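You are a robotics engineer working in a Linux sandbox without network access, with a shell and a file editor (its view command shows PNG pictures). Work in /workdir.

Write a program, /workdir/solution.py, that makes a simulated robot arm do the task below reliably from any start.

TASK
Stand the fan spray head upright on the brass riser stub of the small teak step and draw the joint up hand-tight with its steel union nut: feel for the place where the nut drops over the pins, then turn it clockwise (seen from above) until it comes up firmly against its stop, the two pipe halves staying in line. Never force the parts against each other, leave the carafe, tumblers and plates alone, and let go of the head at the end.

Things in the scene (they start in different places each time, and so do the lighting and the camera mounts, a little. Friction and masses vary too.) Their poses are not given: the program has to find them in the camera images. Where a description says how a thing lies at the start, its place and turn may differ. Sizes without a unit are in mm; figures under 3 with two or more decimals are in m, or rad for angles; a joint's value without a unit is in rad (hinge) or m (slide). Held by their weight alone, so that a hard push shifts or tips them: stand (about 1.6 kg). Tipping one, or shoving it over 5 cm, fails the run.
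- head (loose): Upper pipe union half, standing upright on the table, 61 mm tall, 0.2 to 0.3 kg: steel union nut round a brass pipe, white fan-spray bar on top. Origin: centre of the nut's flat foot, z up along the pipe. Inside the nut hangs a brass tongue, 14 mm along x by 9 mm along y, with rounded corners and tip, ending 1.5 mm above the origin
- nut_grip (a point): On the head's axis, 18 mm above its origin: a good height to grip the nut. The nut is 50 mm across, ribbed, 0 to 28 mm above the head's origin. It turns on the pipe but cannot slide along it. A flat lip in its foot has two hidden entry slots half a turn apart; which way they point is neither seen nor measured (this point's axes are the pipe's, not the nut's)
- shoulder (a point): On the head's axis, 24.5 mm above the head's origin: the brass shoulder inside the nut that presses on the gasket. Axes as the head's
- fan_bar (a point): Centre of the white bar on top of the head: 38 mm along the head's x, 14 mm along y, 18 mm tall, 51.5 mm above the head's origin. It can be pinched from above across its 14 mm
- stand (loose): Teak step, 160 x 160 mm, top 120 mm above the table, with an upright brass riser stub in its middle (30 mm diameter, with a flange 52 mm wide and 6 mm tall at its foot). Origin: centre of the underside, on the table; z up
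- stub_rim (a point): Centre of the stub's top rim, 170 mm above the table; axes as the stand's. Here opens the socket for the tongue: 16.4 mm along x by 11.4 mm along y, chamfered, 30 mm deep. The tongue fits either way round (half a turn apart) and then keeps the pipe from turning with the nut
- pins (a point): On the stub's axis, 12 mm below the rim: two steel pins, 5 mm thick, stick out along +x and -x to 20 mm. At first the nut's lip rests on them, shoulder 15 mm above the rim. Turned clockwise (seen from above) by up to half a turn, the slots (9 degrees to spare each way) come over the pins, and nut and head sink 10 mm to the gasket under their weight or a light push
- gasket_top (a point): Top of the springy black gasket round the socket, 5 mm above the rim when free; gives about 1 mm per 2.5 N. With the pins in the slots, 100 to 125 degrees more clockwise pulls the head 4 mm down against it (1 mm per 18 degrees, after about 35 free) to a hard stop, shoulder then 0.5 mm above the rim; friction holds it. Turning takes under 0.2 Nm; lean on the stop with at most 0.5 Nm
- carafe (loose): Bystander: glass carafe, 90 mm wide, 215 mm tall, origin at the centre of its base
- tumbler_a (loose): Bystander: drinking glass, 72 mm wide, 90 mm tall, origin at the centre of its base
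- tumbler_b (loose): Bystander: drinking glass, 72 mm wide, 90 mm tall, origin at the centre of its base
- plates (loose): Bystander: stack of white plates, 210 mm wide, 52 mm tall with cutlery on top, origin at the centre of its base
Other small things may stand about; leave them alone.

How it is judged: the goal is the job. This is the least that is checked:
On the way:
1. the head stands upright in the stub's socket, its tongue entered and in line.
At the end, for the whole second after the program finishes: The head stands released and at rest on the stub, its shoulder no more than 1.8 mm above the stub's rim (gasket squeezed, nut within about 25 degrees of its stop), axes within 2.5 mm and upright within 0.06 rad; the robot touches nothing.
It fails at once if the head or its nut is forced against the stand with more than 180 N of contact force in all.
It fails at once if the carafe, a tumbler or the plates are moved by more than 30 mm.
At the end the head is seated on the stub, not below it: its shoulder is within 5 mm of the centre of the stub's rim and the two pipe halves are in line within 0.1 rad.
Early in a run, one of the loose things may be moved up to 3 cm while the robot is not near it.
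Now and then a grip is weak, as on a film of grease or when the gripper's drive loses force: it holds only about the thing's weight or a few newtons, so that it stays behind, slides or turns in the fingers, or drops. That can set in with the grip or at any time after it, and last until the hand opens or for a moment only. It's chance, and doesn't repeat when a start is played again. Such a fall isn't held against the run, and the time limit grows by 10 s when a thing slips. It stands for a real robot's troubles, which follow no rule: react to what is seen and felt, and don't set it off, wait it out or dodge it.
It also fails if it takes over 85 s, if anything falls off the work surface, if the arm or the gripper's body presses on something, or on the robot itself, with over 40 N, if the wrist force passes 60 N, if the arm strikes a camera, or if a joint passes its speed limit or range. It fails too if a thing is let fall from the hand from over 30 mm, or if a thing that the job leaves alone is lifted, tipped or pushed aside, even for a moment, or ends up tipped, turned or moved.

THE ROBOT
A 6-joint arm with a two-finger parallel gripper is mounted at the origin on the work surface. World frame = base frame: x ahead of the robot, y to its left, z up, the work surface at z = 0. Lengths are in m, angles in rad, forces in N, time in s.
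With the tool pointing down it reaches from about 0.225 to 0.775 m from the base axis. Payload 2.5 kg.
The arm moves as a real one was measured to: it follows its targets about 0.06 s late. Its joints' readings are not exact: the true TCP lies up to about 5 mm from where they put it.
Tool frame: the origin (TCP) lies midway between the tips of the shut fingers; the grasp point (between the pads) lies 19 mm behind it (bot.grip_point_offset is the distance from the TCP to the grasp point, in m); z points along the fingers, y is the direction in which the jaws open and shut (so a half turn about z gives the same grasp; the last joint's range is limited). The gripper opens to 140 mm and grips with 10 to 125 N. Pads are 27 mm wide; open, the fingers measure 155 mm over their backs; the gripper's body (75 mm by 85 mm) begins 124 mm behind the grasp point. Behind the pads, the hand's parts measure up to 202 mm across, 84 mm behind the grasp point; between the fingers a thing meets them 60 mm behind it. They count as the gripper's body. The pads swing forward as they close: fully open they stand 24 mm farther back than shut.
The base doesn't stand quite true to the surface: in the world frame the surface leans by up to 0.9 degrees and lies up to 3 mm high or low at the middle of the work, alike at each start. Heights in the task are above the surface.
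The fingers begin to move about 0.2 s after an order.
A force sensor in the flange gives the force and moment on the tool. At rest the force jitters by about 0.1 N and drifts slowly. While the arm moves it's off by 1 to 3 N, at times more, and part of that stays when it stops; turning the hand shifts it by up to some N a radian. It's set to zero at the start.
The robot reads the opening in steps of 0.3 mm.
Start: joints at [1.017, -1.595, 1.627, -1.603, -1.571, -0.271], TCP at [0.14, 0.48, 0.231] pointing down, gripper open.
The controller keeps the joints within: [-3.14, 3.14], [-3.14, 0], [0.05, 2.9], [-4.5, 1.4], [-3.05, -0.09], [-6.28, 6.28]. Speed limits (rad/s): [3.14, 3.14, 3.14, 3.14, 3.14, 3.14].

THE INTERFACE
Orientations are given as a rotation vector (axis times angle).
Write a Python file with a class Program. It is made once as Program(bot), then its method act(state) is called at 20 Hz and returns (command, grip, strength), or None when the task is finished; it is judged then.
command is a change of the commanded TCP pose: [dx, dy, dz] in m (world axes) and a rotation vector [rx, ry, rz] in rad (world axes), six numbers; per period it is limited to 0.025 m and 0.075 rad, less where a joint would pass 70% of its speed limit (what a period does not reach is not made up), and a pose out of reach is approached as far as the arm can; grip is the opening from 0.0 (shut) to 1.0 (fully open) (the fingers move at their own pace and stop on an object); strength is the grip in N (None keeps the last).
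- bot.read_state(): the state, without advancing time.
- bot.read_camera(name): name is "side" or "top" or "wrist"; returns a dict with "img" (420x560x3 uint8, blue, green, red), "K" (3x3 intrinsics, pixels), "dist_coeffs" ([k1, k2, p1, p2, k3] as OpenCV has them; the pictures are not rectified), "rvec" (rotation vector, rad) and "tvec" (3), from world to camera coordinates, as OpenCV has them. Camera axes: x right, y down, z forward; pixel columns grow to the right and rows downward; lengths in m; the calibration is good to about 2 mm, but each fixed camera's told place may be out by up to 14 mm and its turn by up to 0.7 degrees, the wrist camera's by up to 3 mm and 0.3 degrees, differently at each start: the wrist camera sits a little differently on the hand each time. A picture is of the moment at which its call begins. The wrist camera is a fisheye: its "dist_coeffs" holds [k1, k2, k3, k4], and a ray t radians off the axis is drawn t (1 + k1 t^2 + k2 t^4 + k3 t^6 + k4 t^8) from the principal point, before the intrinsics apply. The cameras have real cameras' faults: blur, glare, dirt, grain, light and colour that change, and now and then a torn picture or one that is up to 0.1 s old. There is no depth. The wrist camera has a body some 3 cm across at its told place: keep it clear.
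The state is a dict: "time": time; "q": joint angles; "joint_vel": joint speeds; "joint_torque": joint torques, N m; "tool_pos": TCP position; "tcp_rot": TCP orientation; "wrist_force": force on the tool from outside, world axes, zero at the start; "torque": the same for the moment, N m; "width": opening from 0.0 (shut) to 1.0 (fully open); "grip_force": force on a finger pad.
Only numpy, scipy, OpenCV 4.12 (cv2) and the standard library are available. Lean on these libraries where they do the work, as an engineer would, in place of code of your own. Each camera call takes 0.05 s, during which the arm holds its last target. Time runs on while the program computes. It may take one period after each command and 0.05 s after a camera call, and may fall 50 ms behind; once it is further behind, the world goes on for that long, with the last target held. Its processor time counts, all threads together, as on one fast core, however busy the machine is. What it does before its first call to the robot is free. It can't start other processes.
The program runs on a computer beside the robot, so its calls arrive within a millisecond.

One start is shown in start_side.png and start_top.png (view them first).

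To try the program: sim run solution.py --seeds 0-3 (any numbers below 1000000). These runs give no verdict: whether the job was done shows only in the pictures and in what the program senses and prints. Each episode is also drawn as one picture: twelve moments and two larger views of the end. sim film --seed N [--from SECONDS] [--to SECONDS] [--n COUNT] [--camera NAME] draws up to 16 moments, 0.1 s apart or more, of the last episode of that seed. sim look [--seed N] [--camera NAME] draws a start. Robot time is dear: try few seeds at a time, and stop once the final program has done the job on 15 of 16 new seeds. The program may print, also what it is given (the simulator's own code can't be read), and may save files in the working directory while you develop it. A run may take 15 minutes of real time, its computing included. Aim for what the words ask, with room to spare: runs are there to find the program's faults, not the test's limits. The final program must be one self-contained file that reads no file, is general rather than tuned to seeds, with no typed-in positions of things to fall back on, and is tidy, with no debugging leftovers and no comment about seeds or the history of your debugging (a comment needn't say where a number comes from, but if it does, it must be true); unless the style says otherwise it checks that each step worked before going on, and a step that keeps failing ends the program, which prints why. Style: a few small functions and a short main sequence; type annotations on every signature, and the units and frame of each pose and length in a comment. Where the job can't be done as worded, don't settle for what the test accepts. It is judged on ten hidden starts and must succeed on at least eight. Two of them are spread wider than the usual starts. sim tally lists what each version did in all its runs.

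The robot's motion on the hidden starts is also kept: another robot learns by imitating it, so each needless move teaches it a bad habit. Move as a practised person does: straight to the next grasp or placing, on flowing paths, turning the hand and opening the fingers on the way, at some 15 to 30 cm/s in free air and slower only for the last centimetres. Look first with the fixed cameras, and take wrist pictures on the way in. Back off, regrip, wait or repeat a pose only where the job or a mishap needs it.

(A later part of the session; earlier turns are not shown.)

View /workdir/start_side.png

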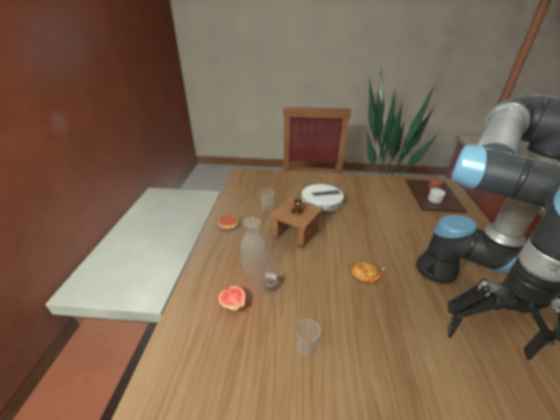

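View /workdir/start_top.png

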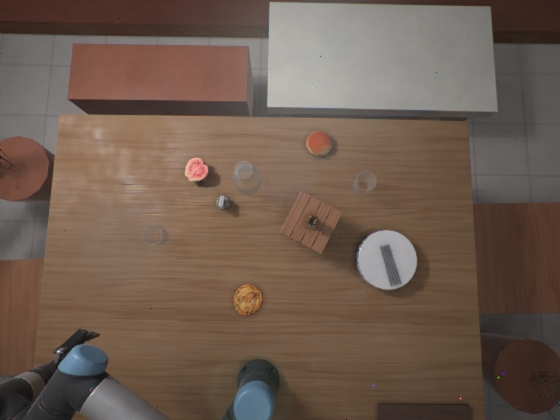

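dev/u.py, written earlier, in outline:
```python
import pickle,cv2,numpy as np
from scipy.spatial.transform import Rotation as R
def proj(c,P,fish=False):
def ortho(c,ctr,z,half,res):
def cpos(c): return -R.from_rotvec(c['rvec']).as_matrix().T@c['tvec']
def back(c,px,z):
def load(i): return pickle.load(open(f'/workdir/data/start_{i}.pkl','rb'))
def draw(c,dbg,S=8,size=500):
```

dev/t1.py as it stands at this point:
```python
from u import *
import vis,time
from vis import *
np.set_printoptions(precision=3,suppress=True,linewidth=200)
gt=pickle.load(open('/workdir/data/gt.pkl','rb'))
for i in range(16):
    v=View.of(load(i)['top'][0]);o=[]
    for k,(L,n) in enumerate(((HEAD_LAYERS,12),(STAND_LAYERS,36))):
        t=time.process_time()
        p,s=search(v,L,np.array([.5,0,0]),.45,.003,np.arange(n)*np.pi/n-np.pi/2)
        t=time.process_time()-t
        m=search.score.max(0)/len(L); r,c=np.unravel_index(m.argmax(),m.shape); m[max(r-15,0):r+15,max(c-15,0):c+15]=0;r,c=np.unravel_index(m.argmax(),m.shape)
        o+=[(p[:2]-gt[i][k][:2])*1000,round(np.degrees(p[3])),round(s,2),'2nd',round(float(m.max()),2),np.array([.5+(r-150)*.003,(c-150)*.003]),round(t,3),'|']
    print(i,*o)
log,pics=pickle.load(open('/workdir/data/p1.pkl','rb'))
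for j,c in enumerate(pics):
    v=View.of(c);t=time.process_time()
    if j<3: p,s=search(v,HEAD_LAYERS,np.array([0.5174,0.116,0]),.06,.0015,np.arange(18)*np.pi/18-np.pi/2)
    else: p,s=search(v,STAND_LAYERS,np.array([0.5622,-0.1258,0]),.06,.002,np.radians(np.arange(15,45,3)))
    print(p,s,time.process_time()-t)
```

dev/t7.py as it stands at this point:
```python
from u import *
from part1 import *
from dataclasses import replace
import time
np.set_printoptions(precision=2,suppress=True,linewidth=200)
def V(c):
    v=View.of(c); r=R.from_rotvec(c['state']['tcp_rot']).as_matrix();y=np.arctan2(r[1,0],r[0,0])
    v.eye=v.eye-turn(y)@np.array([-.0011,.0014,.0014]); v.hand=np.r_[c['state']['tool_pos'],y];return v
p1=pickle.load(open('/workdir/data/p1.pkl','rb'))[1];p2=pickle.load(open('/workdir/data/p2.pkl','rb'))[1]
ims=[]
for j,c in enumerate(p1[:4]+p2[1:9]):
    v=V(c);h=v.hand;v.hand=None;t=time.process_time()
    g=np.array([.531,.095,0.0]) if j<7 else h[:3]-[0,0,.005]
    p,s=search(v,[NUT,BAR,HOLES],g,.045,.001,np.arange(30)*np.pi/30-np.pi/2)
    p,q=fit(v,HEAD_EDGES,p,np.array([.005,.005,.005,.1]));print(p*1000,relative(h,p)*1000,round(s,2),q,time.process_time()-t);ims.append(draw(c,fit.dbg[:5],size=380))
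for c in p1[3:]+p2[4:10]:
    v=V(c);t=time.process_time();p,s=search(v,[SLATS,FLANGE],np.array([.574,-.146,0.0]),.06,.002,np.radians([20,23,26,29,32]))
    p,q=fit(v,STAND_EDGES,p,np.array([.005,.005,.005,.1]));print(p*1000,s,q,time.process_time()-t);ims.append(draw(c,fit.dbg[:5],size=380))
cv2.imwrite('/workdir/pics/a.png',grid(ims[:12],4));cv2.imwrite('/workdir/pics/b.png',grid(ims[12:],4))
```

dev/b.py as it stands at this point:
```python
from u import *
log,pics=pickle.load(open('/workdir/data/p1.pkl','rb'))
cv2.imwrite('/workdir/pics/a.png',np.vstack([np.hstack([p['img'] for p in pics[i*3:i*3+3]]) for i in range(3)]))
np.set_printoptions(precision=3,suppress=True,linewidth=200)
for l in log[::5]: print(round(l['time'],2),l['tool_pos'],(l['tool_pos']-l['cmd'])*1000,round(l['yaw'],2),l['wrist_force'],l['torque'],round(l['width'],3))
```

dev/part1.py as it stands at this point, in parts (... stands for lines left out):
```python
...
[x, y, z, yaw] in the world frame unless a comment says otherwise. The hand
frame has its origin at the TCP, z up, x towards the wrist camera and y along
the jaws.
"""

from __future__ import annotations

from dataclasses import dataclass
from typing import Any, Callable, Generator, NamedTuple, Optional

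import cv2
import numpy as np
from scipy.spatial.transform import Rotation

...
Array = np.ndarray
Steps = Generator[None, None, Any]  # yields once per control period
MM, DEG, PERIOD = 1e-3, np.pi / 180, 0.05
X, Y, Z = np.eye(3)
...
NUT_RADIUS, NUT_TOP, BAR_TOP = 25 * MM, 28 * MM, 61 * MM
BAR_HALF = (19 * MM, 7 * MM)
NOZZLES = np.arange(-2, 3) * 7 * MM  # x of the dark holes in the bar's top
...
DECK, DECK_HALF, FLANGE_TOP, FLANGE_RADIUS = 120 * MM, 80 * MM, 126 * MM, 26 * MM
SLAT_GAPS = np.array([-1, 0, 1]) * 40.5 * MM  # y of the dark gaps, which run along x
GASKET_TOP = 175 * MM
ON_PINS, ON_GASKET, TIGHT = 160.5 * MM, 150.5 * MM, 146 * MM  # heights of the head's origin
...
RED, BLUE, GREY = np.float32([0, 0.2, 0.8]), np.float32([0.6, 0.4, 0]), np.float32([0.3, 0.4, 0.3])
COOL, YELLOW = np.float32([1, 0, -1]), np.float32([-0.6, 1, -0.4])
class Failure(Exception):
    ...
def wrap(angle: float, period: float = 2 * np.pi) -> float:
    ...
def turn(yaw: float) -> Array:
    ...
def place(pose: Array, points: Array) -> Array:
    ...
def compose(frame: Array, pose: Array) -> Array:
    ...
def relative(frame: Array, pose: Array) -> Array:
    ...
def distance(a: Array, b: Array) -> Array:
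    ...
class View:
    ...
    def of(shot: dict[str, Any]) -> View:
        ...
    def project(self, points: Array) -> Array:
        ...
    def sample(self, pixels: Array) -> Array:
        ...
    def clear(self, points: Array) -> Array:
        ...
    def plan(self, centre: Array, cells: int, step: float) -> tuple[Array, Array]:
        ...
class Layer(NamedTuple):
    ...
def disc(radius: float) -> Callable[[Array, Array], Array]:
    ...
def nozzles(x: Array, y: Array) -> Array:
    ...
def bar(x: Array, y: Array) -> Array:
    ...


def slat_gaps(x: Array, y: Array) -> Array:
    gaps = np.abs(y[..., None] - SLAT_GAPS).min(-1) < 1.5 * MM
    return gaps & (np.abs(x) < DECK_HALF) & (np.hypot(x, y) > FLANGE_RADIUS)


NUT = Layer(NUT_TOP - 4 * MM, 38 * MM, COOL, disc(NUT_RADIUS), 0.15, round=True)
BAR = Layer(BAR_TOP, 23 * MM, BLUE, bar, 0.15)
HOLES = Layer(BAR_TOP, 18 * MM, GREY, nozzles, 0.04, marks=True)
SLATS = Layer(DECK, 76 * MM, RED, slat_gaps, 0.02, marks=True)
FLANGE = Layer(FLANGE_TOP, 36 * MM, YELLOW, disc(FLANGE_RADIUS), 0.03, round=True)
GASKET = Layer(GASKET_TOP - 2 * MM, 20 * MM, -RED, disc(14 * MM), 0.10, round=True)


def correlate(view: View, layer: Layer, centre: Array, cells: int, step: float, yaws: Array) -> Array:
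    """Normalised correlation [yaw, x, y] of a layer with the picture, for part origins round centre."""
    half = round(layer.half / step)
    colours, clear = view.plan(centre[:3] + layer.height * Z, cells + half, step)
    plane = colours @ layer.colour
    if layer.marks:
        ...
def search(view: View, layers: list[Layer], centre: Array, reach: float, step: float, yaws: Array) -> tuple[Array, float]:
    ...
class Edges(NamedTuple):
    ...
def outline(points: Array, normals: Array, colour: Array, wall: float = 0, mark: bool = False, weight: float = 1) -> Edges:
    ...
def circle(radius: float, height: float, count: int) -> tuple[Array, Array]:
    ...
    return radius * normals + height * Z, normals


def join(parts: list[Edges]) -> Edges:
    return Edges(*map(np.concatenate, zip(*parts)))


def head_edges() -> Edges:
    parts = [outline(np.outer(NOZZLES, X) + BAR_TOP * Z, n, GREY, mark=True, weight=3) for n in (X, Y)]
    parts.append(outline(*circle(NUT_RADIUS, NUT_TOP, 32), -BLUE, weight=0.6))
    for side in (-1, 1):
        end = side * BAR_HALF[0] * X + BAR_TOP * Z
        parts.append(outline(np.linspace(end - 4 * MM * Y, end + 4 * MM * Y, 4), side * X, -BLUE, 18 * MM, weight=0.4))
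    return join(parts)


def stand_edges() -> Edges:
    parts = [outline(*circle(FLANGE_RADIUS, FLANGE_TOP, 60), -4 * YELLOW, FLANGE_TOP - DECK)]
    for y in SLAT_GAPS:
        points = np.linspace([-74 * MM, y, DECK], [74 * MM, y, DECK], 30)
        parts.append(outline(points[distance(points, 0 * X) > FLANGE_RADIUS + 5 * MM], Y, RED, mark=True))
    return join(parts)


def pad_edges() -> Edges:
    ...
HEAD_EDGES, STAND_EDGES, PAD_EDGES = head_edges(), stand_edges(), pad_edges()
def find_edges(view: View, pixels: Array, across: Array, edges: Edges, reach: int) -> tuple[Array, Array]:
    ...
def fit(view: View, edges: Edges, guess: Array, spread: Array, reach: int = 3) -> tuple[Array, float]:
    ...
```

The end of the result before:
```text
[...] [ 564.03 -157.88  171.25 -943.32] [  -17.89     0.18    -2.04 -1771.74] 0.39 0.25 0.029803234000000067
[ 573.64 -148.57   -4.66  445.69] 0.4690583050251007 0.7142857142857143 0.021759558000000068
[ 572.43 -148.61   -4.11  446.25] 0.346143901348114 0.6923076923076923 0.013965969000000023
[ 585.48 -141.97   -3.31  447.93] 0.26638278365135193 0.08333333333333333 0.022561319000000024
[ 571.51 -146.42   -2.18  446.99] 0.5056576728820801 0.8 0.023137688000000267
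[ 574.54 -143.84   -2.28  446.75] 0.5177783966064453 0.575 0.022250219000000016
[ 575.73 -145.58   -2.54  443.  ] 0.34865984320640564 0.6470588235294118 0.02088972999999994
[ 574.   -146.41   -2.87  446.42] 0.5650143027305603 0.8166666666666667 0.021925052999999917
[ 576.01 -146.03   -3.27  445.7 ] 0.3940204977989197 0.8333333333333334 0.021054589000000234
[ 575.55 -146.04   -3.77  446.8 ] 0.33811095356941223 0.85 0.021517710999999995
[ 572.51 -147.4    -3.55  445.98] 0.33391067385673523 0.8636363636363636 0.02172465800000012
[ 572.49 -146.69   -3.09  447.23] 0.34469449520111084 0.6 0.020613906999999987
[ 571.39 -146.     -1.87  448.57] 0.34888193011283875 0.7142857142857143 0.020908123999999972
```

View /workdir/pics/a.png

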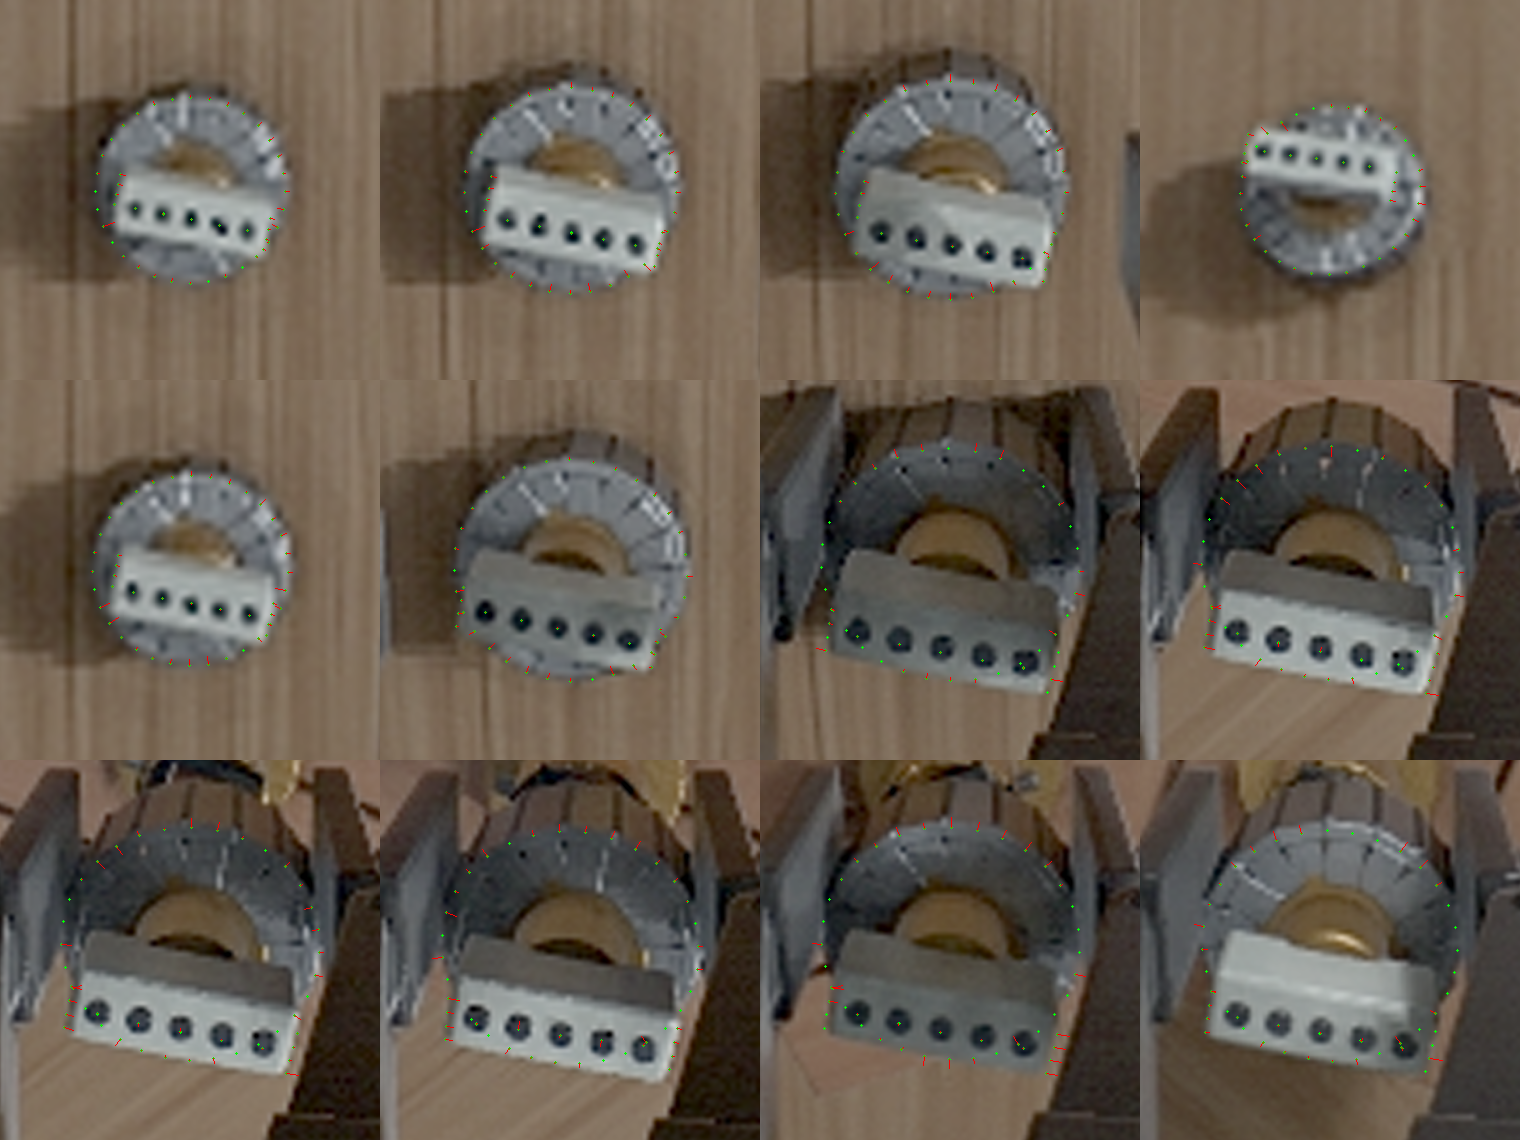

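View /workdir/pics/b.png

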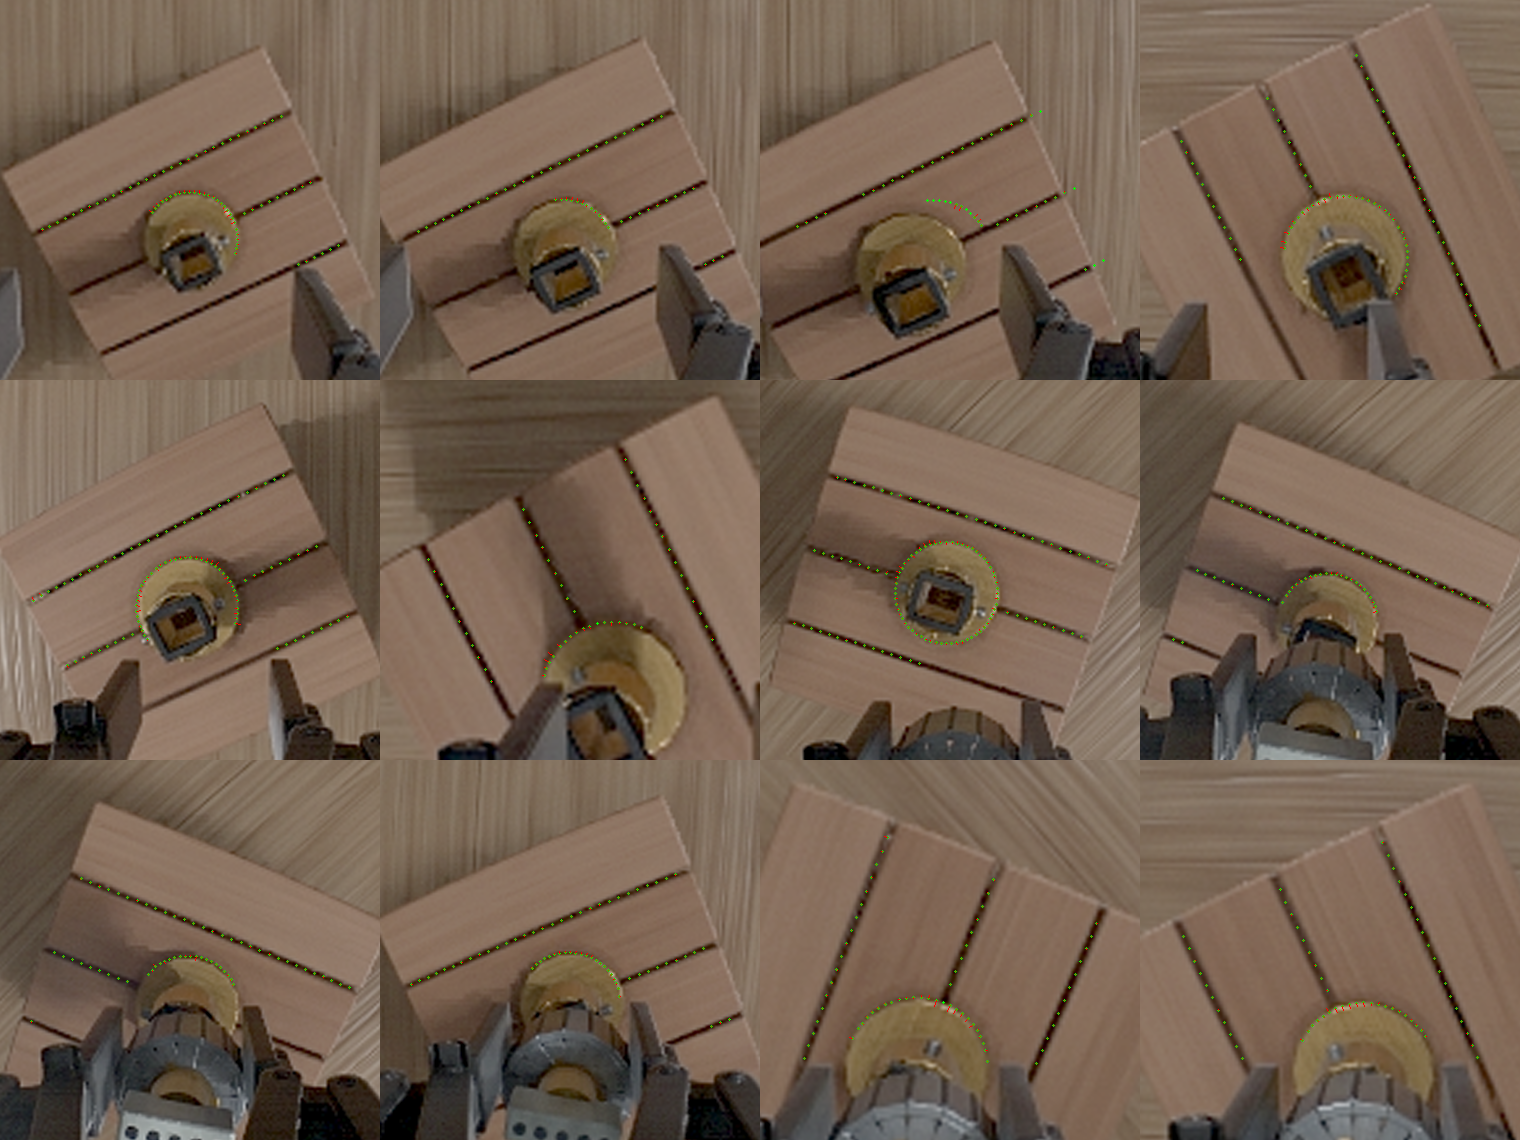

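```bash
cd /workdir; sed -i 's/40.5 \* MM/40 * MM/' dev/part1.py; cat > dev/t8.py <<'E'
from u import *
from part1 import *
import time
np.set_printoptions(precision=2,suppress=True,linewidth=200)
def V(c):
    v=View.of(c); r=R.from_rotvec(c['state']['tcp_rot']).as_matrix();y=np.arctan2(r[1,0],r[0,0])
    v.eye=v.eye-turn(y)@np.array([-.0011,.0014,.0014]); return v,np.r_[c['state']['tool_pos'],y]
p1=pickle.load(open('/workdir/data/p1.pkl','rb'))[1];p2=pickle.load(open('/workdir/data/p2.pkl','rb'))[1]
def he(rim,nutw,endw,r=1.9):
    if rim:
        p,n=circle(r*MM,BAR_TOP,8);parts=[outline(p+x*X,n,GREY,weight=1.5) for x in NOZZLES]
    else: parts = [outline(np.outer(NOZZLES, X) + BAR_TOP * Z, n, GREY, mark=True, weight=3) for n in (X, Y)]
    parts.append(outline(*circle(NUT_RADIUS, NUT_TOP, 32), -COOL*1.5, weight=nutw))
    for side in (-1, 1):
        end = side * BAR_HALF[0] * X + BAR_TOP * Z
        parts.append(outline(np.linspace(end - 4 * MM * Y, end + 4 * MM * Y, 4), side * X, -BLUE, 18 * MM, weight=endw))
    return join(parts)
C=[]
for j,c in enumerate(p1[:6]+p2[1:-2]):
    v,h=V(c);g=np.array([.531,.095,0.0]) if j<8 else h[:3]-[0,0,.003]
    p,s=search(v,[NUT,BAR,HOLES],g,.045,.0015,np.arange(18)*np.pi/18-np.pi/2);C.append((v,h,p,c))
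for par in [(0,0,0),(1,0,0),(1,0,0,2.1),(1,.7,0),(1,0,1),(1,.7,.5)]:
    E=he(*par);A=[];B=[];ims=[]
    for j,(v,h,p,c) in enumerate(C):
        p,q=fit(v,E,p,np.array([.005,.005,.005,.1]));ims.append(draw(c,fit.dbg[:5],size=380))
        (B.append(p[2]*1000) if j<8 else A.append(np.r_[relative(h,p)[:3]*1000,wrap(p[3]-h[3],np.pi)/DEG,q]))
    print(par,np.array(B),np.mean(A,0),np.std(A,0));print('   ',np.array(A)[:,2])
cv2.imwrite('/workdir/pics/a.png',grid(ims[4:16],4))
E
python3 dev/t8.py
```

View /workdir/pics/a.png

```text
(0, 0, 0) [1.29 2.49 3.24 2.74 1.67 1.97 1.66 6.48] [-16.55  -0.1   -0.    78.49   0.34] [0.91 0.18 1.29 1.47 0.07]
    [ 0.04  1.11  1.27 -1.02  0.8  -1.51  0.74  0.53  0.09 -0.26 -0.73  1.36  1.77 -0.91 -3.33]
(1, 0, 0) [1.52 3.17 4.32 2.26 1.56 2.29 1.74 5.08] [-15.44  -0.28   1.53  78.46   0.72] [0.27 0.07 0.38 0.16 0.04]
    [1.68 1.24 1.17 1.64 1.2  1.35 1.3  1.25 1.03 2.09 2.06 1.33 1.58 1.67 2.37]
(1, 0, 0, 2.1) [0.46 1.61 3.17 1.49 0.85 1.24 0.48 3.81] [-15.83  -0.23   0.79  78.56   0.71] [0.27 0.07 0.32 0.11 0.04]
    [1.1  0.67 0.57 0.96 0.56 0.67 0.49 0.4  0.25 1.25 1.27 0.65 0.92 0.79 1.36]
(1, 0.7, 0) [3.59 4.68 5.88 4.76 4.23 4.48 3.7  6.16] [-14.96  -0.35   2.36  78.39   0.72] [0.21 0.07 0.38 0.18 0.04]
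    [2.26 2.1  1.81 2.53 2.13 2.49 2.21 2.33 1.87 2.7  2.55 2.02 2.52 2.56 3.38]
(1, 0, 1) [1.92 3.22 4.28 2.71 0.74 1.91 1.91 4.85] [-15.53  -0.3    1.4   78.48   0.72] [0.34 0.07 0.51 0.2  0.04]
    [2.06 0.99 0.88 1.31 1.47 1.14 0.1  1.34 1.27 1.8  2.11 1.34 1.71 1.4  2.06]
(1, 0.7, 0.5) [3.62 4.7  5.74 4.81 4.   4.37 3.75 6.01] [-14.98  -0.35   2.34  78.39   0.72] [0.22 0.07 0.39 0.18 0.04]
    [2.34 2.01 1.74 2.42 2.18 2.5  1.86 2.38 1.91 2.67 2.57 2.02 2.55 2.53 3.35]
```

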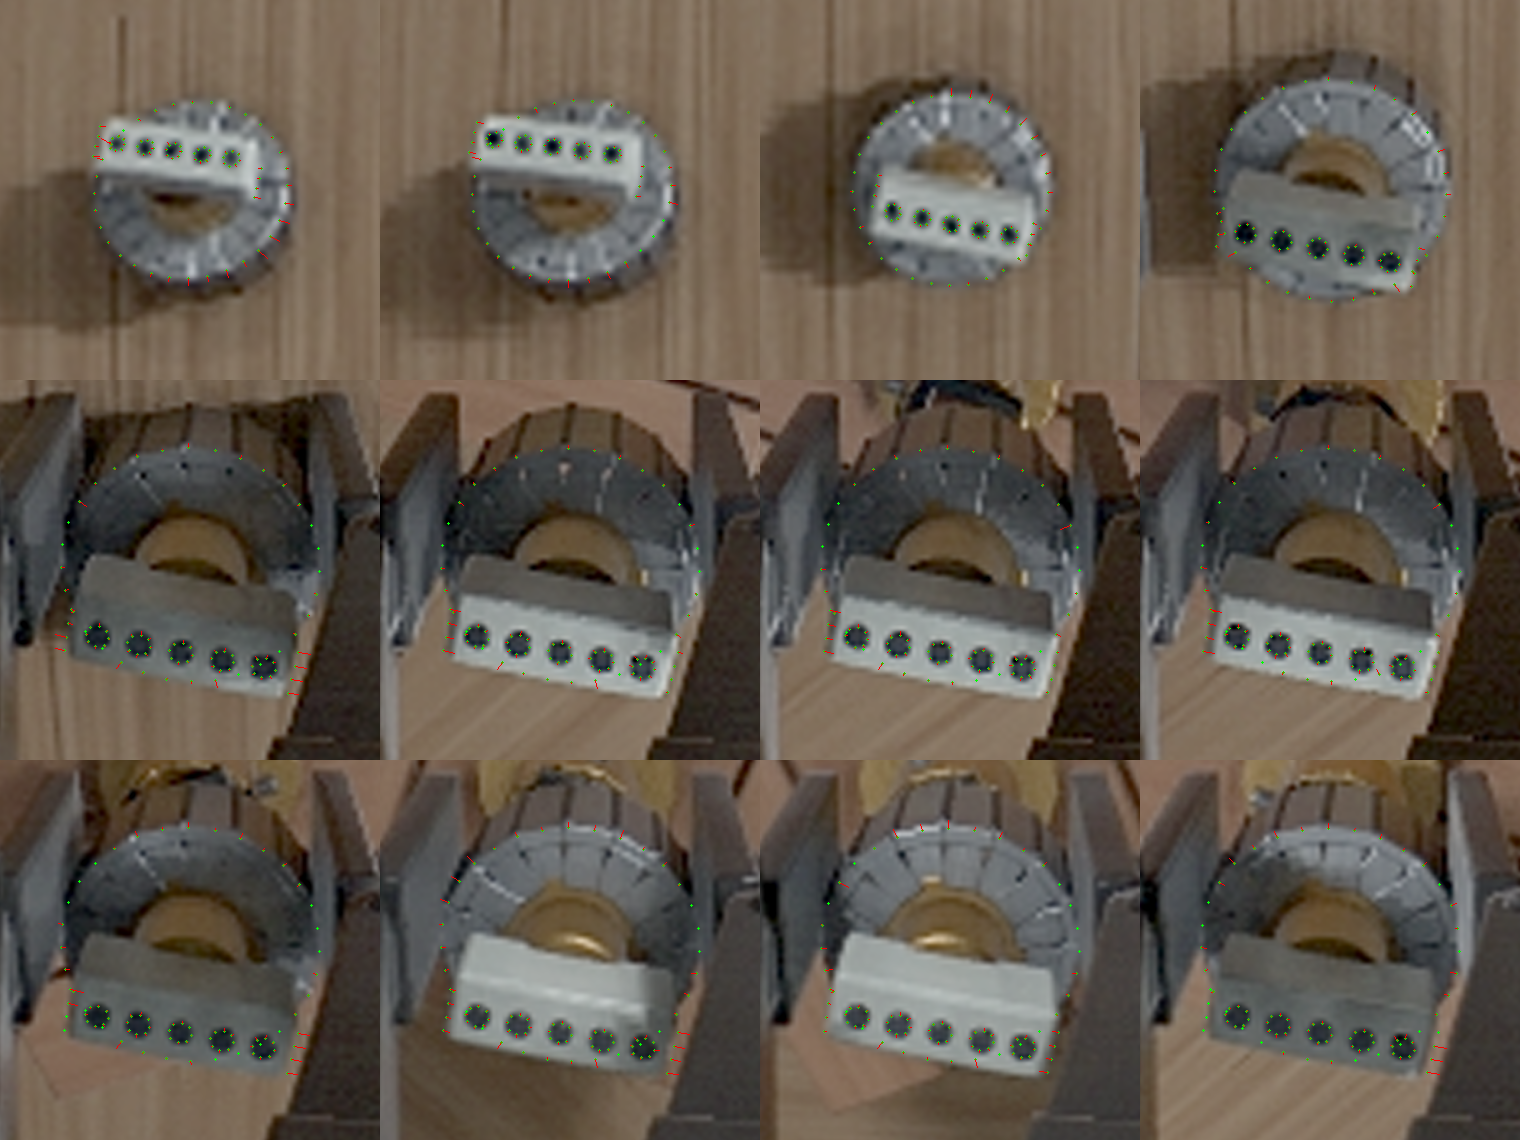

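```bash
cd /workdir; python3 - <<'E'
s=open('dev/part1.py').read()
a=s.index('def head_edges');b=s.index('def stand_edges')
s=s[:a]+'''def head_edges() -> Edges:
    rim, normals = circle(2 * MM, BAR_TOP, 8)
    holes = [outline(rim + x * X, normals, GREY, weight=1.5) for x in NOZZLES]
    return join(holes + [outline(*circle(NUT_RADIUS, NUT_TOP, 24), -1.5 * COOL, weight=0.5)])


'''+s[b:]
s=s.replace('''round=True)


def correlate''','''round=True)
CARAFE = [Layer(60 * MM, 70 * MM, COOL, disc(45 * MM), 0.03, round=True), Layer(190 * MM, 48 * MM, COOL, disc(28 * MM), 0.03, round=True)]


def correlate''')
open('dev/part1.py','w').write(s)
E
cat > dev/part2.py <<'E'


# ---------------------------------------------------------------- the arm

SPEED, SPIN, RAMP = 0.28, 1.2, 0.5  # m/s and rad/s in free air; s to get up to speed
SENSOR_LEVER = 0.26  # m from the force sensor down to the nut
FULL_OPENING, OPEN, SHUT = 140 * MM, 76 * MM, 30 * MM
WRIST_LIMIT = 6.1  # rad, a little inside the last joint's range


class Glide(NamedTuple):
    """A smooth change of the hand's pose; glides that overlap in time add up. Times in s."""

    change: Array
    start: float
    duration: float

    def done(self, time: Array | float) -> Array:
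        """The part of the change made by this time."""
        ramp = min(RAMP, self.duration / 2)
        t = np.clip(time - self.start, 0, self.duration)
        up, down = np.minimum(t, ramp), np.maximum(t - self.duration + ramp, 0)
        eased = [u / 2 - ramp * np.sin(np.pi * u / ramp) / (2 * np.pi) for u in (up, down)]
        return np.multiply.outer((eased[0] + t - up - eased[1]) / (self.duration - ramp), self.change)


def duration(change: Array, speed: float = SPEED) -> float:
    """Seconds for a glide."""
    cruise = max(np.linalg.norm(change[:3]) / speed, abs(change[3]) / SPIN)
    return cruise + min(RAMP, 0.2 + cruise)


class Arm:
    """The robot with its tool pointing down: glides, fingers, force sensor and cameras."""

    def __init__(self, bot: Any) -> None:
        self.bot = bot
        self.state = bot.read_state()
        self.clock = 0.0  # s of commanded motion
        self.glides: list[Glide] = []
        self.target = np.zeros(4)  # the pose last commanded
        self.target = self.hand()
        self.opening, self.strength = FULL_OPENING, 20.0
        self.zero = np.zeros(6)  # force and moment that count as no contact
        self.recent: list[Array] = []
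        self.mount_error = np.zeros(3)  # m, hand frame

    def hand(self) -> Array:
        """The hand's measured pose."""
        x = Rotation.from_rotvec(self.state["tcp_rot"]).apply(X)
        return np.append(self.state["tool_pos"], self.target[3] + wrap(np.arctan2(x[1], x[0]) - self.target[3]))

    def goal(self) -> Array:
        """The pose in which the present glides end."""
        return self.target + sum(g.change - g.done(self.clock) for g in self.glides)

    def time_left(self) -> float:
        return max((g.start + g.duration - self.clock for g in self.glides), default=0.0)

    def width(self) -> float:
        return self.state["width"] * FULL_OPENING

    def glide(self, change: Array, seconds: float, delay: float = 0.0) -> None:
        self.glides.append(Glide(change, self.clock + delay, seconds))

    def steer(self, goal: Array, speed: float = SPEED, at_least: float = 0.0) -> None:
        """Bend the present motion to end at goal."""
        change = goal - self.goal()
        self.glide(change, max(duration(change, speed), at_least))

    def halt(self) -> None:
        self.glides.clear()

    def until(self, seconds_left: float = 0.0) -> Steps:
        """Run the glides until so much of them is left."""
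        while self.time_left() > seconds_left + 1e-6:
            yield

    def tare(self) -> None:
        self.zero = np.median(self.recent, axis=0)

    def feel(self) -> tuple[float, Array, float]:
        """Upward force, level force [x, y] and moment about z on the tool, since the last tare.

        The level force comes from the moments, which drift far less than the force readings.
        """
        _, _, up, mx, my, mz = self.recent[-1] - self.zero
        return up, np.array([-my, mx]) / SENSOR_LEVER, mz

    def look(self, camera: str = "wrist") -> View:
        self.state = self.bot.read_state()
        view = View.of(self.bot.read_camera(camera))
        if camera == "wrist":
            view.hand = self.hand()
            view.eye = view.eye - turn(view.hand[3]) @ self.mount_error
        return view

    def sense(self, state: dict[str, Any]) -> None:
        self.state = state
        self.recent = self.recent[-5:] + [np.concatenate([state["wrist_force"], state["torque"]])]

    def command(self) -> tuple[Array, float, float]:
        """Advance the glides by one period."""
        step = sum((g.done(self.clock + PERIOD) - g.done(self.clock) for g in self.glides), np.zeros(4))
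        self.clock += PERIOD
        self.glides = [g for g in self.glides if g.start + g.duration > self.clock + 1e-6]
        self.target = self.target + step
        return np.concatenate([step[:3], step[3] * Z]), self.opening / FULL_OPENING, self.strength


def wait(seconds: float) -> Steps:
    for _ in range(round(seconds / PERIOD)):
        yield


# ---------------------------------------------------------------- finding the parts

WORKSPACE = np.array([0.5, 0.0, 0.0])  # m, world: middle of the arm's reach ahead of the base
SPREAD = np.array([5 * MM, 5 * MM, 5 * MM, 0.1])  # how far a fit may be expected from its guess


@dataclass
class Scene:
    """What is known of the things on the table."""

    head: Array
    stand: Array
    carafe: Array
    top: View


def half_turn(count: int) -> Array:
    return (np.arange(count) / count - 0.5) * np.pi


def calibrate_wrist_camera(arm: Arm) -> None:
    """Measure the error of the camera's told place from where it sees the open pads."""
    for _ in range(4):
        view = replace(arm.look(), hand=None)
        seen, quality = fit(view, PAD_EDGES, arm.hand(), np.array([3 * MM, 3 * MM, 3 * MM, 0.005]), reach=6)
        if quality > 0.7:
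            arm.mount_error = relative(arm.hand(), seen)[:3]
            return
    print("The pads were not seen clearly: using the wrist camera's told place.")


def survey(arm: Arm) -> Scene:
    """Find the head, the stand and the carafe to a few cm with the top camera."""
    for _ in range(4):
        top = arm.look("top")
        head, head_score = search(top, [NUT, BAR], WORKSPACE, 0.42, 3 * MM, half_turn(12))
        stand, stand_score = search(top, [SLATS, FLANGE, GASKET], WORKSPACE, 0.42, 3 * MM, half_turn(30))
        if min(head_score, stand_score) > 0.38:
            return Scene(head, stand, search(top, CARAFE, WORKSPACE, 0.42, 6 * MM, half_turn(1))[0], top)
    raise Failure("the top camera does not show the head and the stand")


def see_head(view: View, near: Array, reach: float = 60 * MM) -> Optional[Array]:
    """The pose of the upright head in a wrist picture, if it is within reach of near."""
    view = replace(view, hand=None)
    guess, score = search(view, [NUT, BAR, HOLES], near, reach, 1.5 * MM, half_turn(18))
    pose, quality = fit(view, HEAD_EDGES, guess, SPREAD)
    see_head.dbg = (score, quality)
    return pose if score > 0.25 and quality > 0.55 else None


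def see_stand(view: View, near: Array, reach: float = 60 * MM) -> Optional[Array]:
    """The pose of the stand in a wrist picture, if it is within reach of near."""
    guess, score = search(view, [SLATS, FLANGE], near, reach, 2 * MM, near[3] + np.arange(-4, 5) * 4 * DEG)
    pose, quality = fit(view, STAND_EDGES, guess, SPREAD)
    see_stand.dbg = (score, quality)
    return pose if score > 0.2 and quality > 0.45 else None


def see_held(arm: Arm, view: View) -> Optional[Array]:
    """The head's pose in the hand frame, if it is between the fingers."""
    head = see_head(view, arm.hand()[:3] - GRIP_HEIGHT * Z, 20 * MM)
    return None if head is None else relative(arm.hand(), head)


# ---------------------------------------------------------------- planning

GRIP_HEIGHT = 7 * MM  # TCP above the head's origin: the pads then cover the nut's upper 20 mm
LOOK_HEIGHT = 95 * MM  # TCP above the head's origin at the last look before gripping
HOVER = GASKET_TOP + 12 * MM  # height of the head's origin over the stand before it goes in
WHOLE_TURN = 320 * DEG  # the most that the nut can need


def safe_height(scene: Scene, points: Array) -> Array:
    """The lowest TCP height at which the hand and the head may pass over each world point."""
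    height = np.full(len(points), 115 * MM)  # clears tumblers, plates and food
    for thing, radius, top in ((scene.stand, 0.14, DECK), (scene.stand, 0.06, GASKET_TOP), (scene.carafe, 0.04, 0.215)):
        gap = distance(points, thing) - radius
        height = np.maximum(height, np.select([gap < 0.045, gap < 0.11], [top + 12 * MM, top - 50 * MM]))
    return height


def climb_timing(scene: Scene, low: Array, far: Array, apex: float, crossing: float) -> tuple[float, float]:
    """Duration of a climb from low to the apex, and the least head start it needs on the crossing to far."""
    rise = np.array([0, 0, apex - low[2], 0])
    quickest = duration(rise)
    for ends_after in np.arange(crossing, -0.1, -0.1):
        seconds, lead = max(ends_after, quickest), max(quickest - ends_after, 0)
        times = np.linspace(0, seconds, 30)
        path = low + Glide(rise, 0, seconds).done(times) + Glide((far - low) * [1, 1, 0, 0], lead, crossing).done(times)
        floor = np.minimum(safe_height(scene, path), low[2] + 4 * distance(path, low))
        if np.all(path[:, 2] > np.minimum(floor, apex) - 3 * MM):
            break
    return seconds, lead


def travel(arm: Arm, scene: Scene, goal: Array) -> None:
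    """Start one flowing move to goal, as straight as the things on the table allow."""
    start = arm.goal()
    cross = (goal - start) * [1, 1, 0, 1]
    crossing = duration(goal - start)
    apex = max(start[2], goal[2], safe_height(scene, np.linspace(start, goal, 20)).max() - 10 * MM)
    rising, lead = climb_timing(scene, start, goal, apex, crossing) if apex > start[2] else (PERIOD, 0.0)
    sinking, lag = climb_timing(scene, goal, start, apex, crossing) if apex > goal[2] else (PERIOD, 0.0)
    arm.glide(np.array([0, 0, apex - start[2], 0]), rising)
    arm.glide(cross, crossing, lead)
    arm.glide(np.array([0, 0, goal[2] - apex, 0]), sinking, lead + crossing + lag - sinking)


def wrist_angle(arm: Arm, pose: Array) -> float:
    """About where the last joint stands with the hand in this pose."""
    hand = arm.hand()
    swing = np.arctan2(pose[1], pose[0]) - np.arctan2(hand[1], hand[0])
    return arm.state["q"][5] + swing - (pose[3] - hand[3])


def grip_yaw(arm: Arm, scene: Scene) -> float:
    """The hand's yaw for gripping the round nut.

    It keeps the fingers clear of other things, leaves the wrist room for the whole turn,
    and otherwise turns the hand little and has the camera face the stand on the way there.
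    """
    cells, step = 40, 5 * MM
    colours = cv2.GaussianBlur(scene.top.plan(scene.head[:3] + 40 * MM * Z, cells, step)[0], (0, 0), 1.5) @ COOL
    clutter = np.clip(np.abs(colours - np.median(colours)) / 0.1 - 0.5, 0, 1)
    fingers = np.array([[x, y, 0] for x in (-20, 0, 20) for y in (-105, -85, -65, -50, 50, 65, 85, 105)]) * MM
    heading = np.arctan2(*(scene.stand - scene.head)[1::-1])
    alignment = wrap(scene.stand[3] - scene.head[3], np.pi)

    def cost(yaw: float) -> float:
        points = place(np.append(scene.head[:3], yaw), np.vstack([fingers, 75 * MM * X]))
        rows, cols = np.round((points[:-1, :2] - scene.head[:2]) / step).astype(int).T + cells
        to_stand = np.abs((points[:-1] - scene.stand[:3]) @ turn(scene.stand[3]))[:, :2].max(1) - DECK_HALF
        gaps = np.array([to_stand.min(), distance(points, scene.carafe).min() - 45 * MM])
        crowding = np.sum((np.maximum(45 * MM - gaps, 0) / (15 * MM)) ** 2) + 0.5 * clutter[rows, cols].sum()
        cramped = wrist_angle(arm, np.append(scene.stand[:3], yaw + alignment)) + WHOLE_TURN > WRIST_LIMIT - 0.2
        return crowding + 3 * cramped + 0.5 * abs(yaw - arm.target[3]) + max(0.3 - np.cos(yaw + alignment - heading), 0)

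    return min(arm.target[3] + np.arange(-18, 19) * 10 * DEG, key=cost)


def hand_over(arm: Arm, stand: Array, held: Array, height: float, near_yaw: float) -> Array:
    """The hand pose that puts the held head in line with the socket, its origin at this height on the stand."""
    yaw = near_yaw + wrap(stand[3] - held[3] - near_yaw, np.pi)
    return np.append(stand[:3] + height * Z - turn(yaw) @ held[:3], yaw)


# ---------------------------------------------------------------- the job


def close_on_nut(arm: Arm, strength: float) -> Steps:
    """Shut the fingers; returns whether they stopped on the nut."""
    arm.opening, arm.strength = SHUT, strength
    yield from wait(0.3)
    for _ in range(20):
        before = arm.width()
        yield
        if abs(arm.width() - before) < 0.4 * MM and arm.width() < OPEN - 5 * MM:
            break
    return on_nut(arm)


def on_nut(arm: Arm) -> bool:
    return abs(arm.width() - 2 * NUT_RADIUS) < 4 * MM


def pick(arm: Arm, scene: Scene) -> Steps:
    yaw = grip_yaw(arm, scene)
    arm.opening = OPEN
    travel(arm, scene, np.append(scene.head[:3] + LOOK_HEIGHT * Z, yaw))
    for seconds_left in (1.1, 0.25):
        yield from arm.until(seconds_left)
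        view = arm.look()
        head = see_head(view, scene.head)
        print('head', head, see_head.dbg)
        if head is not None:
            scene.head = head
            arm.steer(np.append(head[:3] + LOOK_HEIGHT * Z, yaw), at_least=arm.time_left())
    sink = np.array([0, 0, GRIP_HEIGHT - LOOK_HEIGHT, 0])
    arm.glide(sink, duration(sink, 0.18), max(arm.time_left() - 0.4, 0))
    yield from arm.until(0.1)
    ok = yield from close_on_nut(arm, 25)
    held = see_held(arm, arm.look())
    print('held', ok, held, see_head.dbg)
    return held


def carry(arm: Arm, scene: Scene, held: Array) -> Steps:
    travel(arm, scene, hand_over(arm, scene.stand, held, HOVER, arm.target[3]))
    for seconds_left in (0.7, 0.0):
        yield from arm.until(seconds_left)
        view = arm.look()
        stand = see_stand(view, scene.stand)
        held2 = see_held(arm, view)
        print('stand', stand, see_stand.dbg, held2, see_head.dbg)
        if held2 is not None:
            held = held2
        if stand is not None:
            scene.stand = stand
            arm.steer(hand_over(arm, stand, held, HOVER, arm.goal()[3]), at_least=arm.time_left())
    return held


def comply(arm: Arm, held: Array, push: float, spin: float, sink: float) -> None:
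    up, side, _ = arm.feel()
    yaw = arm.target[3]
    step = (turn(yaw) - turn(yaw - spin * PERIOD)) @ held[:3]
    step[:2] += np.clip(0.03 * MM * (side - np.clip(side, -0.7, 0.7)), -0.3 * MM, 0.3 * MM)
    step[2] = min(0.035 * MM * (up - push), MM) - sink * PERIOD
    arm.glide(np.append(step, -spin * PERIOD), PERIOD)


def job(arm: Arm) -> Steps:
    np.set_printoptions(precision=4, suppress=True)
    calibrate_wrist_camera(arm)
    scene = survey(arm)
    print(arm.mount_error, scene.head, scene.stand, scene.carafe)
    arm.tag = 'pick'
    held = yield from pick(arm, scene)
    arm.tag = 'carry'
    held = yield from carry(arm, scene, held)
    arm.tag = 'down'
    arm.strength = 12
    level = lambda: arm.hand()[2] + held[2] - scene.stand[2]
    yield from arm.until(0.1)
    arm.tare()
    while arm.feel()[0] < 4 and level() > 0.14:
        comply(arm, held, 6, 0, 0.025 if level() > ON_PINS + 4 * MM else 0.006)
        yield
    print('contact', level())
    if level() > 0.167:
        return
    arm.tag = 'turn'
    z0 = level(); y0 = arm.target[3]
    while level() > z0 - 6 * MM and y0 - arm.target[3] < 3.7:
        up = arm.feel()[0]
        comply(arm, held, 6, 0.7 * np.clip((up - 1.5) / 3, 0.1, 1), 0.008 if up < 2 else 0)
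        yield
    arm.tag = 'sink'
    while arm.feel()[0] < 2.5 and level() > 0.14:
        comply(arm, held, 3, 0, 0.012)
        yield
    arm.tag = 'tight'
    y0 = arm.target[3]; t0 = arm.feel()[2]
    while arm.feel()[2] - t0 < 0.33 and y0 - arm.target[3] < 2.6:
        comply(arm, held, 3, 0.6 if y0 - arm.target[3] < 1.3 else 0.2, 0)
        yield
    arm.tag = 'stop'
    print('stop', level(), (y0 - arm.target[3]) / DEG)
    yield from wait(0.4)
    v = arm.look(); print(see_held(arm, v), see_stand(v, scene.stand))
    arm.opening = OPEN
    yield from wait(0.5)
    v = arm.look(); print(see_held(arm, v), see_stand(v, scene.stand))
    arm.steer(arm.goal() + [0, 0, 0.08, 0])
    yield from arm.until()


class Program:
    def __init__(self, bot: Any) -> None:
        self.arm = Arm(bot)
        self.steps = job(self.arm)

    def act(self, state: dict[str, Any]) -> Optional[tuple[Array, float, float]]:
        self.arm.sense(state)
        try:
            next(self.steps)
        except StopIteration:
            return None
        except Failure as failure:
            print(f"Stopped: {failure}.")
            return None
        return self.arm.command()
E
sed -i 's/from dataclasses import dataclass$/from dataclasses import dataclass, replace/' dev/part1.py
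cat > dev/hook.py <<'E'


import pickle as _pk, time as _tm, traceback as _tb
_P = Program
class _Bot:
    def __init__(s, b): s.b = b; s.pics = []; s.grip_point_offset = b.grip_point_offset
    def read_state(s): s.st = s.b.read_state(); return s.st
    def read_camera(s, n):
        c = s.b.read_camera(n); s.pics.append(dict(c, state=s.st, name=n)); return c
class Program(_P):
    def __init__(s, bot):
        s.wb = _Bot(bot); s.log = []; super().__init__(s.wb)
    def act(s, st):
        g = s.steps; names = []
        while g is not None and hasattr(g, 'gi_code'): names.append(g.gi_code.co_name); g = g.gi_yieldfrom
        names = [n for n in names if n not in ('job', 'until', 'wait')]
        s.log.append(dict(st, cmd=s.arm.target[:3].copy(), yaw=s.arm.target[3], tag=getattr(s.arm, 'tag', names[-1] if names else ''), zero=s.arm.zero))
        try: r = super().act(st)
        except Exception: _tb.print_exc(); print(_tb.format_exc()); r = None
        if r is None: _pk.dump((s.log, s.wb.pics, s.arm.mount_error), open('/workdir/data/run.pkl', 'wb'))
        return r
E
cat > dev/go.sh <<'E'
#!/bin/bash
cd /workdir; cat dev/part1.py dev/part2.py dev/hook.py > dev/try.py
for s in "$@"; do rm -f data/run.pkl; sim run dev/try.py --seeds $s | grep -v '^1 run'; mv data/run.pkl data/r$s.pkl; done
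E
chmod +x dev/go.sh
cat > dev/t9.py <<'E'
from u import *
exec(open('/workdir/dev/part1.py').read()+open('/workdir/dev/part2.py').read())
import time
np.set_printoptions(precision=3,suppress=True,linewidth=200)
class B:
    def __init__(s,i): s.d=load(i)
    def read_state(s): return s.d['state']
    def read_camera(s,n): return s.d[n][0]
for i in range(16):
    a=Arm(B(i));t=time.process_time();calibrate_wrist_camera(a);sc=survey(a);y=grip_yaw(a,sc);travel(a,sc,np.append(sc.head[:3]+LOOK_HEIGHT*Z,y))
    print(i,sc.head,sc.stand,sc.carafe[:2],round(y/DEG),round((y+wrap(sc.stand[3]-sc.head[3],np.pi))/DEG),[(round(g.start,1),round(g.duration,1)) for g in a.glides[1:]],round(time.process_time()-t,2))
E
python3 dev/t9.py 2>&1 | sed 's/np.float64//g'
```

```text
0 [ 0.533 -0.213  0.     0.262] [ 0.554  0.09   0.    -0.524] [ 0.524 -0.198] 124 79 [(0.0, (3.4)), ((2.9), (1.0))] 0.2
1 [ 0.518  0.12   0.    -0.262] [ 0.563 -0.123  0.     0.419] [0.506 0.096] 64 103 [(0.0, (2.4)), ((1.9), (1.0))] 0.13
2 [ 0.638 -0.096  0.    -0.262] [ 0.551  0.117  0.    -0.419] [ 0.614 -0.096] 174 165 [(0.0, (3.3)), ((2.7), (1.0))] 0.13
3 [0.392 0.162 0.    0.   ] [ 0.419 -0.144  0.     0.105] [0.398 0.132] 104 110 [(0.0, (2.0)), ((1.5), (1.0))] 0.15
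4 [ 0.56  -0.057  0.    -0.262] [ 0.509  0.261  0.    -0.419] [ 0.542 -0.066] 24 15 [(0.0, (3.0)), ((2.5), (1.0))] 0.17
5 [ 0.602  0.063  0.    -0.785] [ 0.467 -0.24   0.    -0.209] [0.584 0.048] 224 257 [(0.0, (2.8)), ((2.3), (1.0))] 0.13
6 [ 0.524 -0.171  0.     0.   ] [ 0.515  0.147  0.    -0.105] [ 0.518 -0.162] 124 118 [(0.0, (3.2)), ((2.7), (1.0))] 0.2
7 [0.536 0.129 0.    0.   ] [ 0.434 -0.087  0.    -0.314] [0.524 0.102] 64 46 [(0.0, (2.5)), ((1.9), (1.0))] 0.19
8 [ 0.515 -0.276  0.    -0.262] [0.5   0.243 0.    0.314] [ 0.512 -0.252] 94 127 [(0.0, (3.6)), ((3.0), (1.0))] 0.19
9 [0.542 0.168 0.    0.524] [ 0.626 -0.195  0.     0.314] [0.53  0.144] 64 52 [(0.0, (2.4)), ((1.9), (1.0))] 0.19
10 [ 0.464 -0.096  0.     0.524] [ 0.509  0.048  0.    -0.314] [ 0.47 -0.09] 64 16 [(0.0, (2.9)), ((2.4), (1.0))] 0.19
11 [ 0.47  -0.18   0.    -0.785] [ 0.572  0.135  0.    -0.524] [ 0.464 -0.168] 114 129 [(0.0, (3.2)), ((2.7), (1.0))] 0.18
12 [ 0.545  0.273  0.    -0.524] [ 0.422 -0.108  0.    -0.314] [0.746 0.   ] 154 166 [(0.0, (2.2)), ((1.4), (1.0))] 0.17
13 [ 0.59   0.255  0.    -0.524] [ 0.512 -0.222  0.    -0.209] [0.77  0.006] 194 212 [(0.0, (2.4)), ((1.5), (1.0))] 0.19
14 [0.611 0.27  0.    0.524] [ 0.638 -0.183  0.     0.419] [0.752 0.006] 4 -2 [(0.0, (2.4)), ((1.6), (1.0))] 0.19
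15 [ 0.473 -0.216  0.    -0.524] [ 0.485  0.117  0.    -0.419] [ 0.47  -0.198] 104 110 [(0.0, (3.3)), ((2.8), (1.0))] 0.2
```

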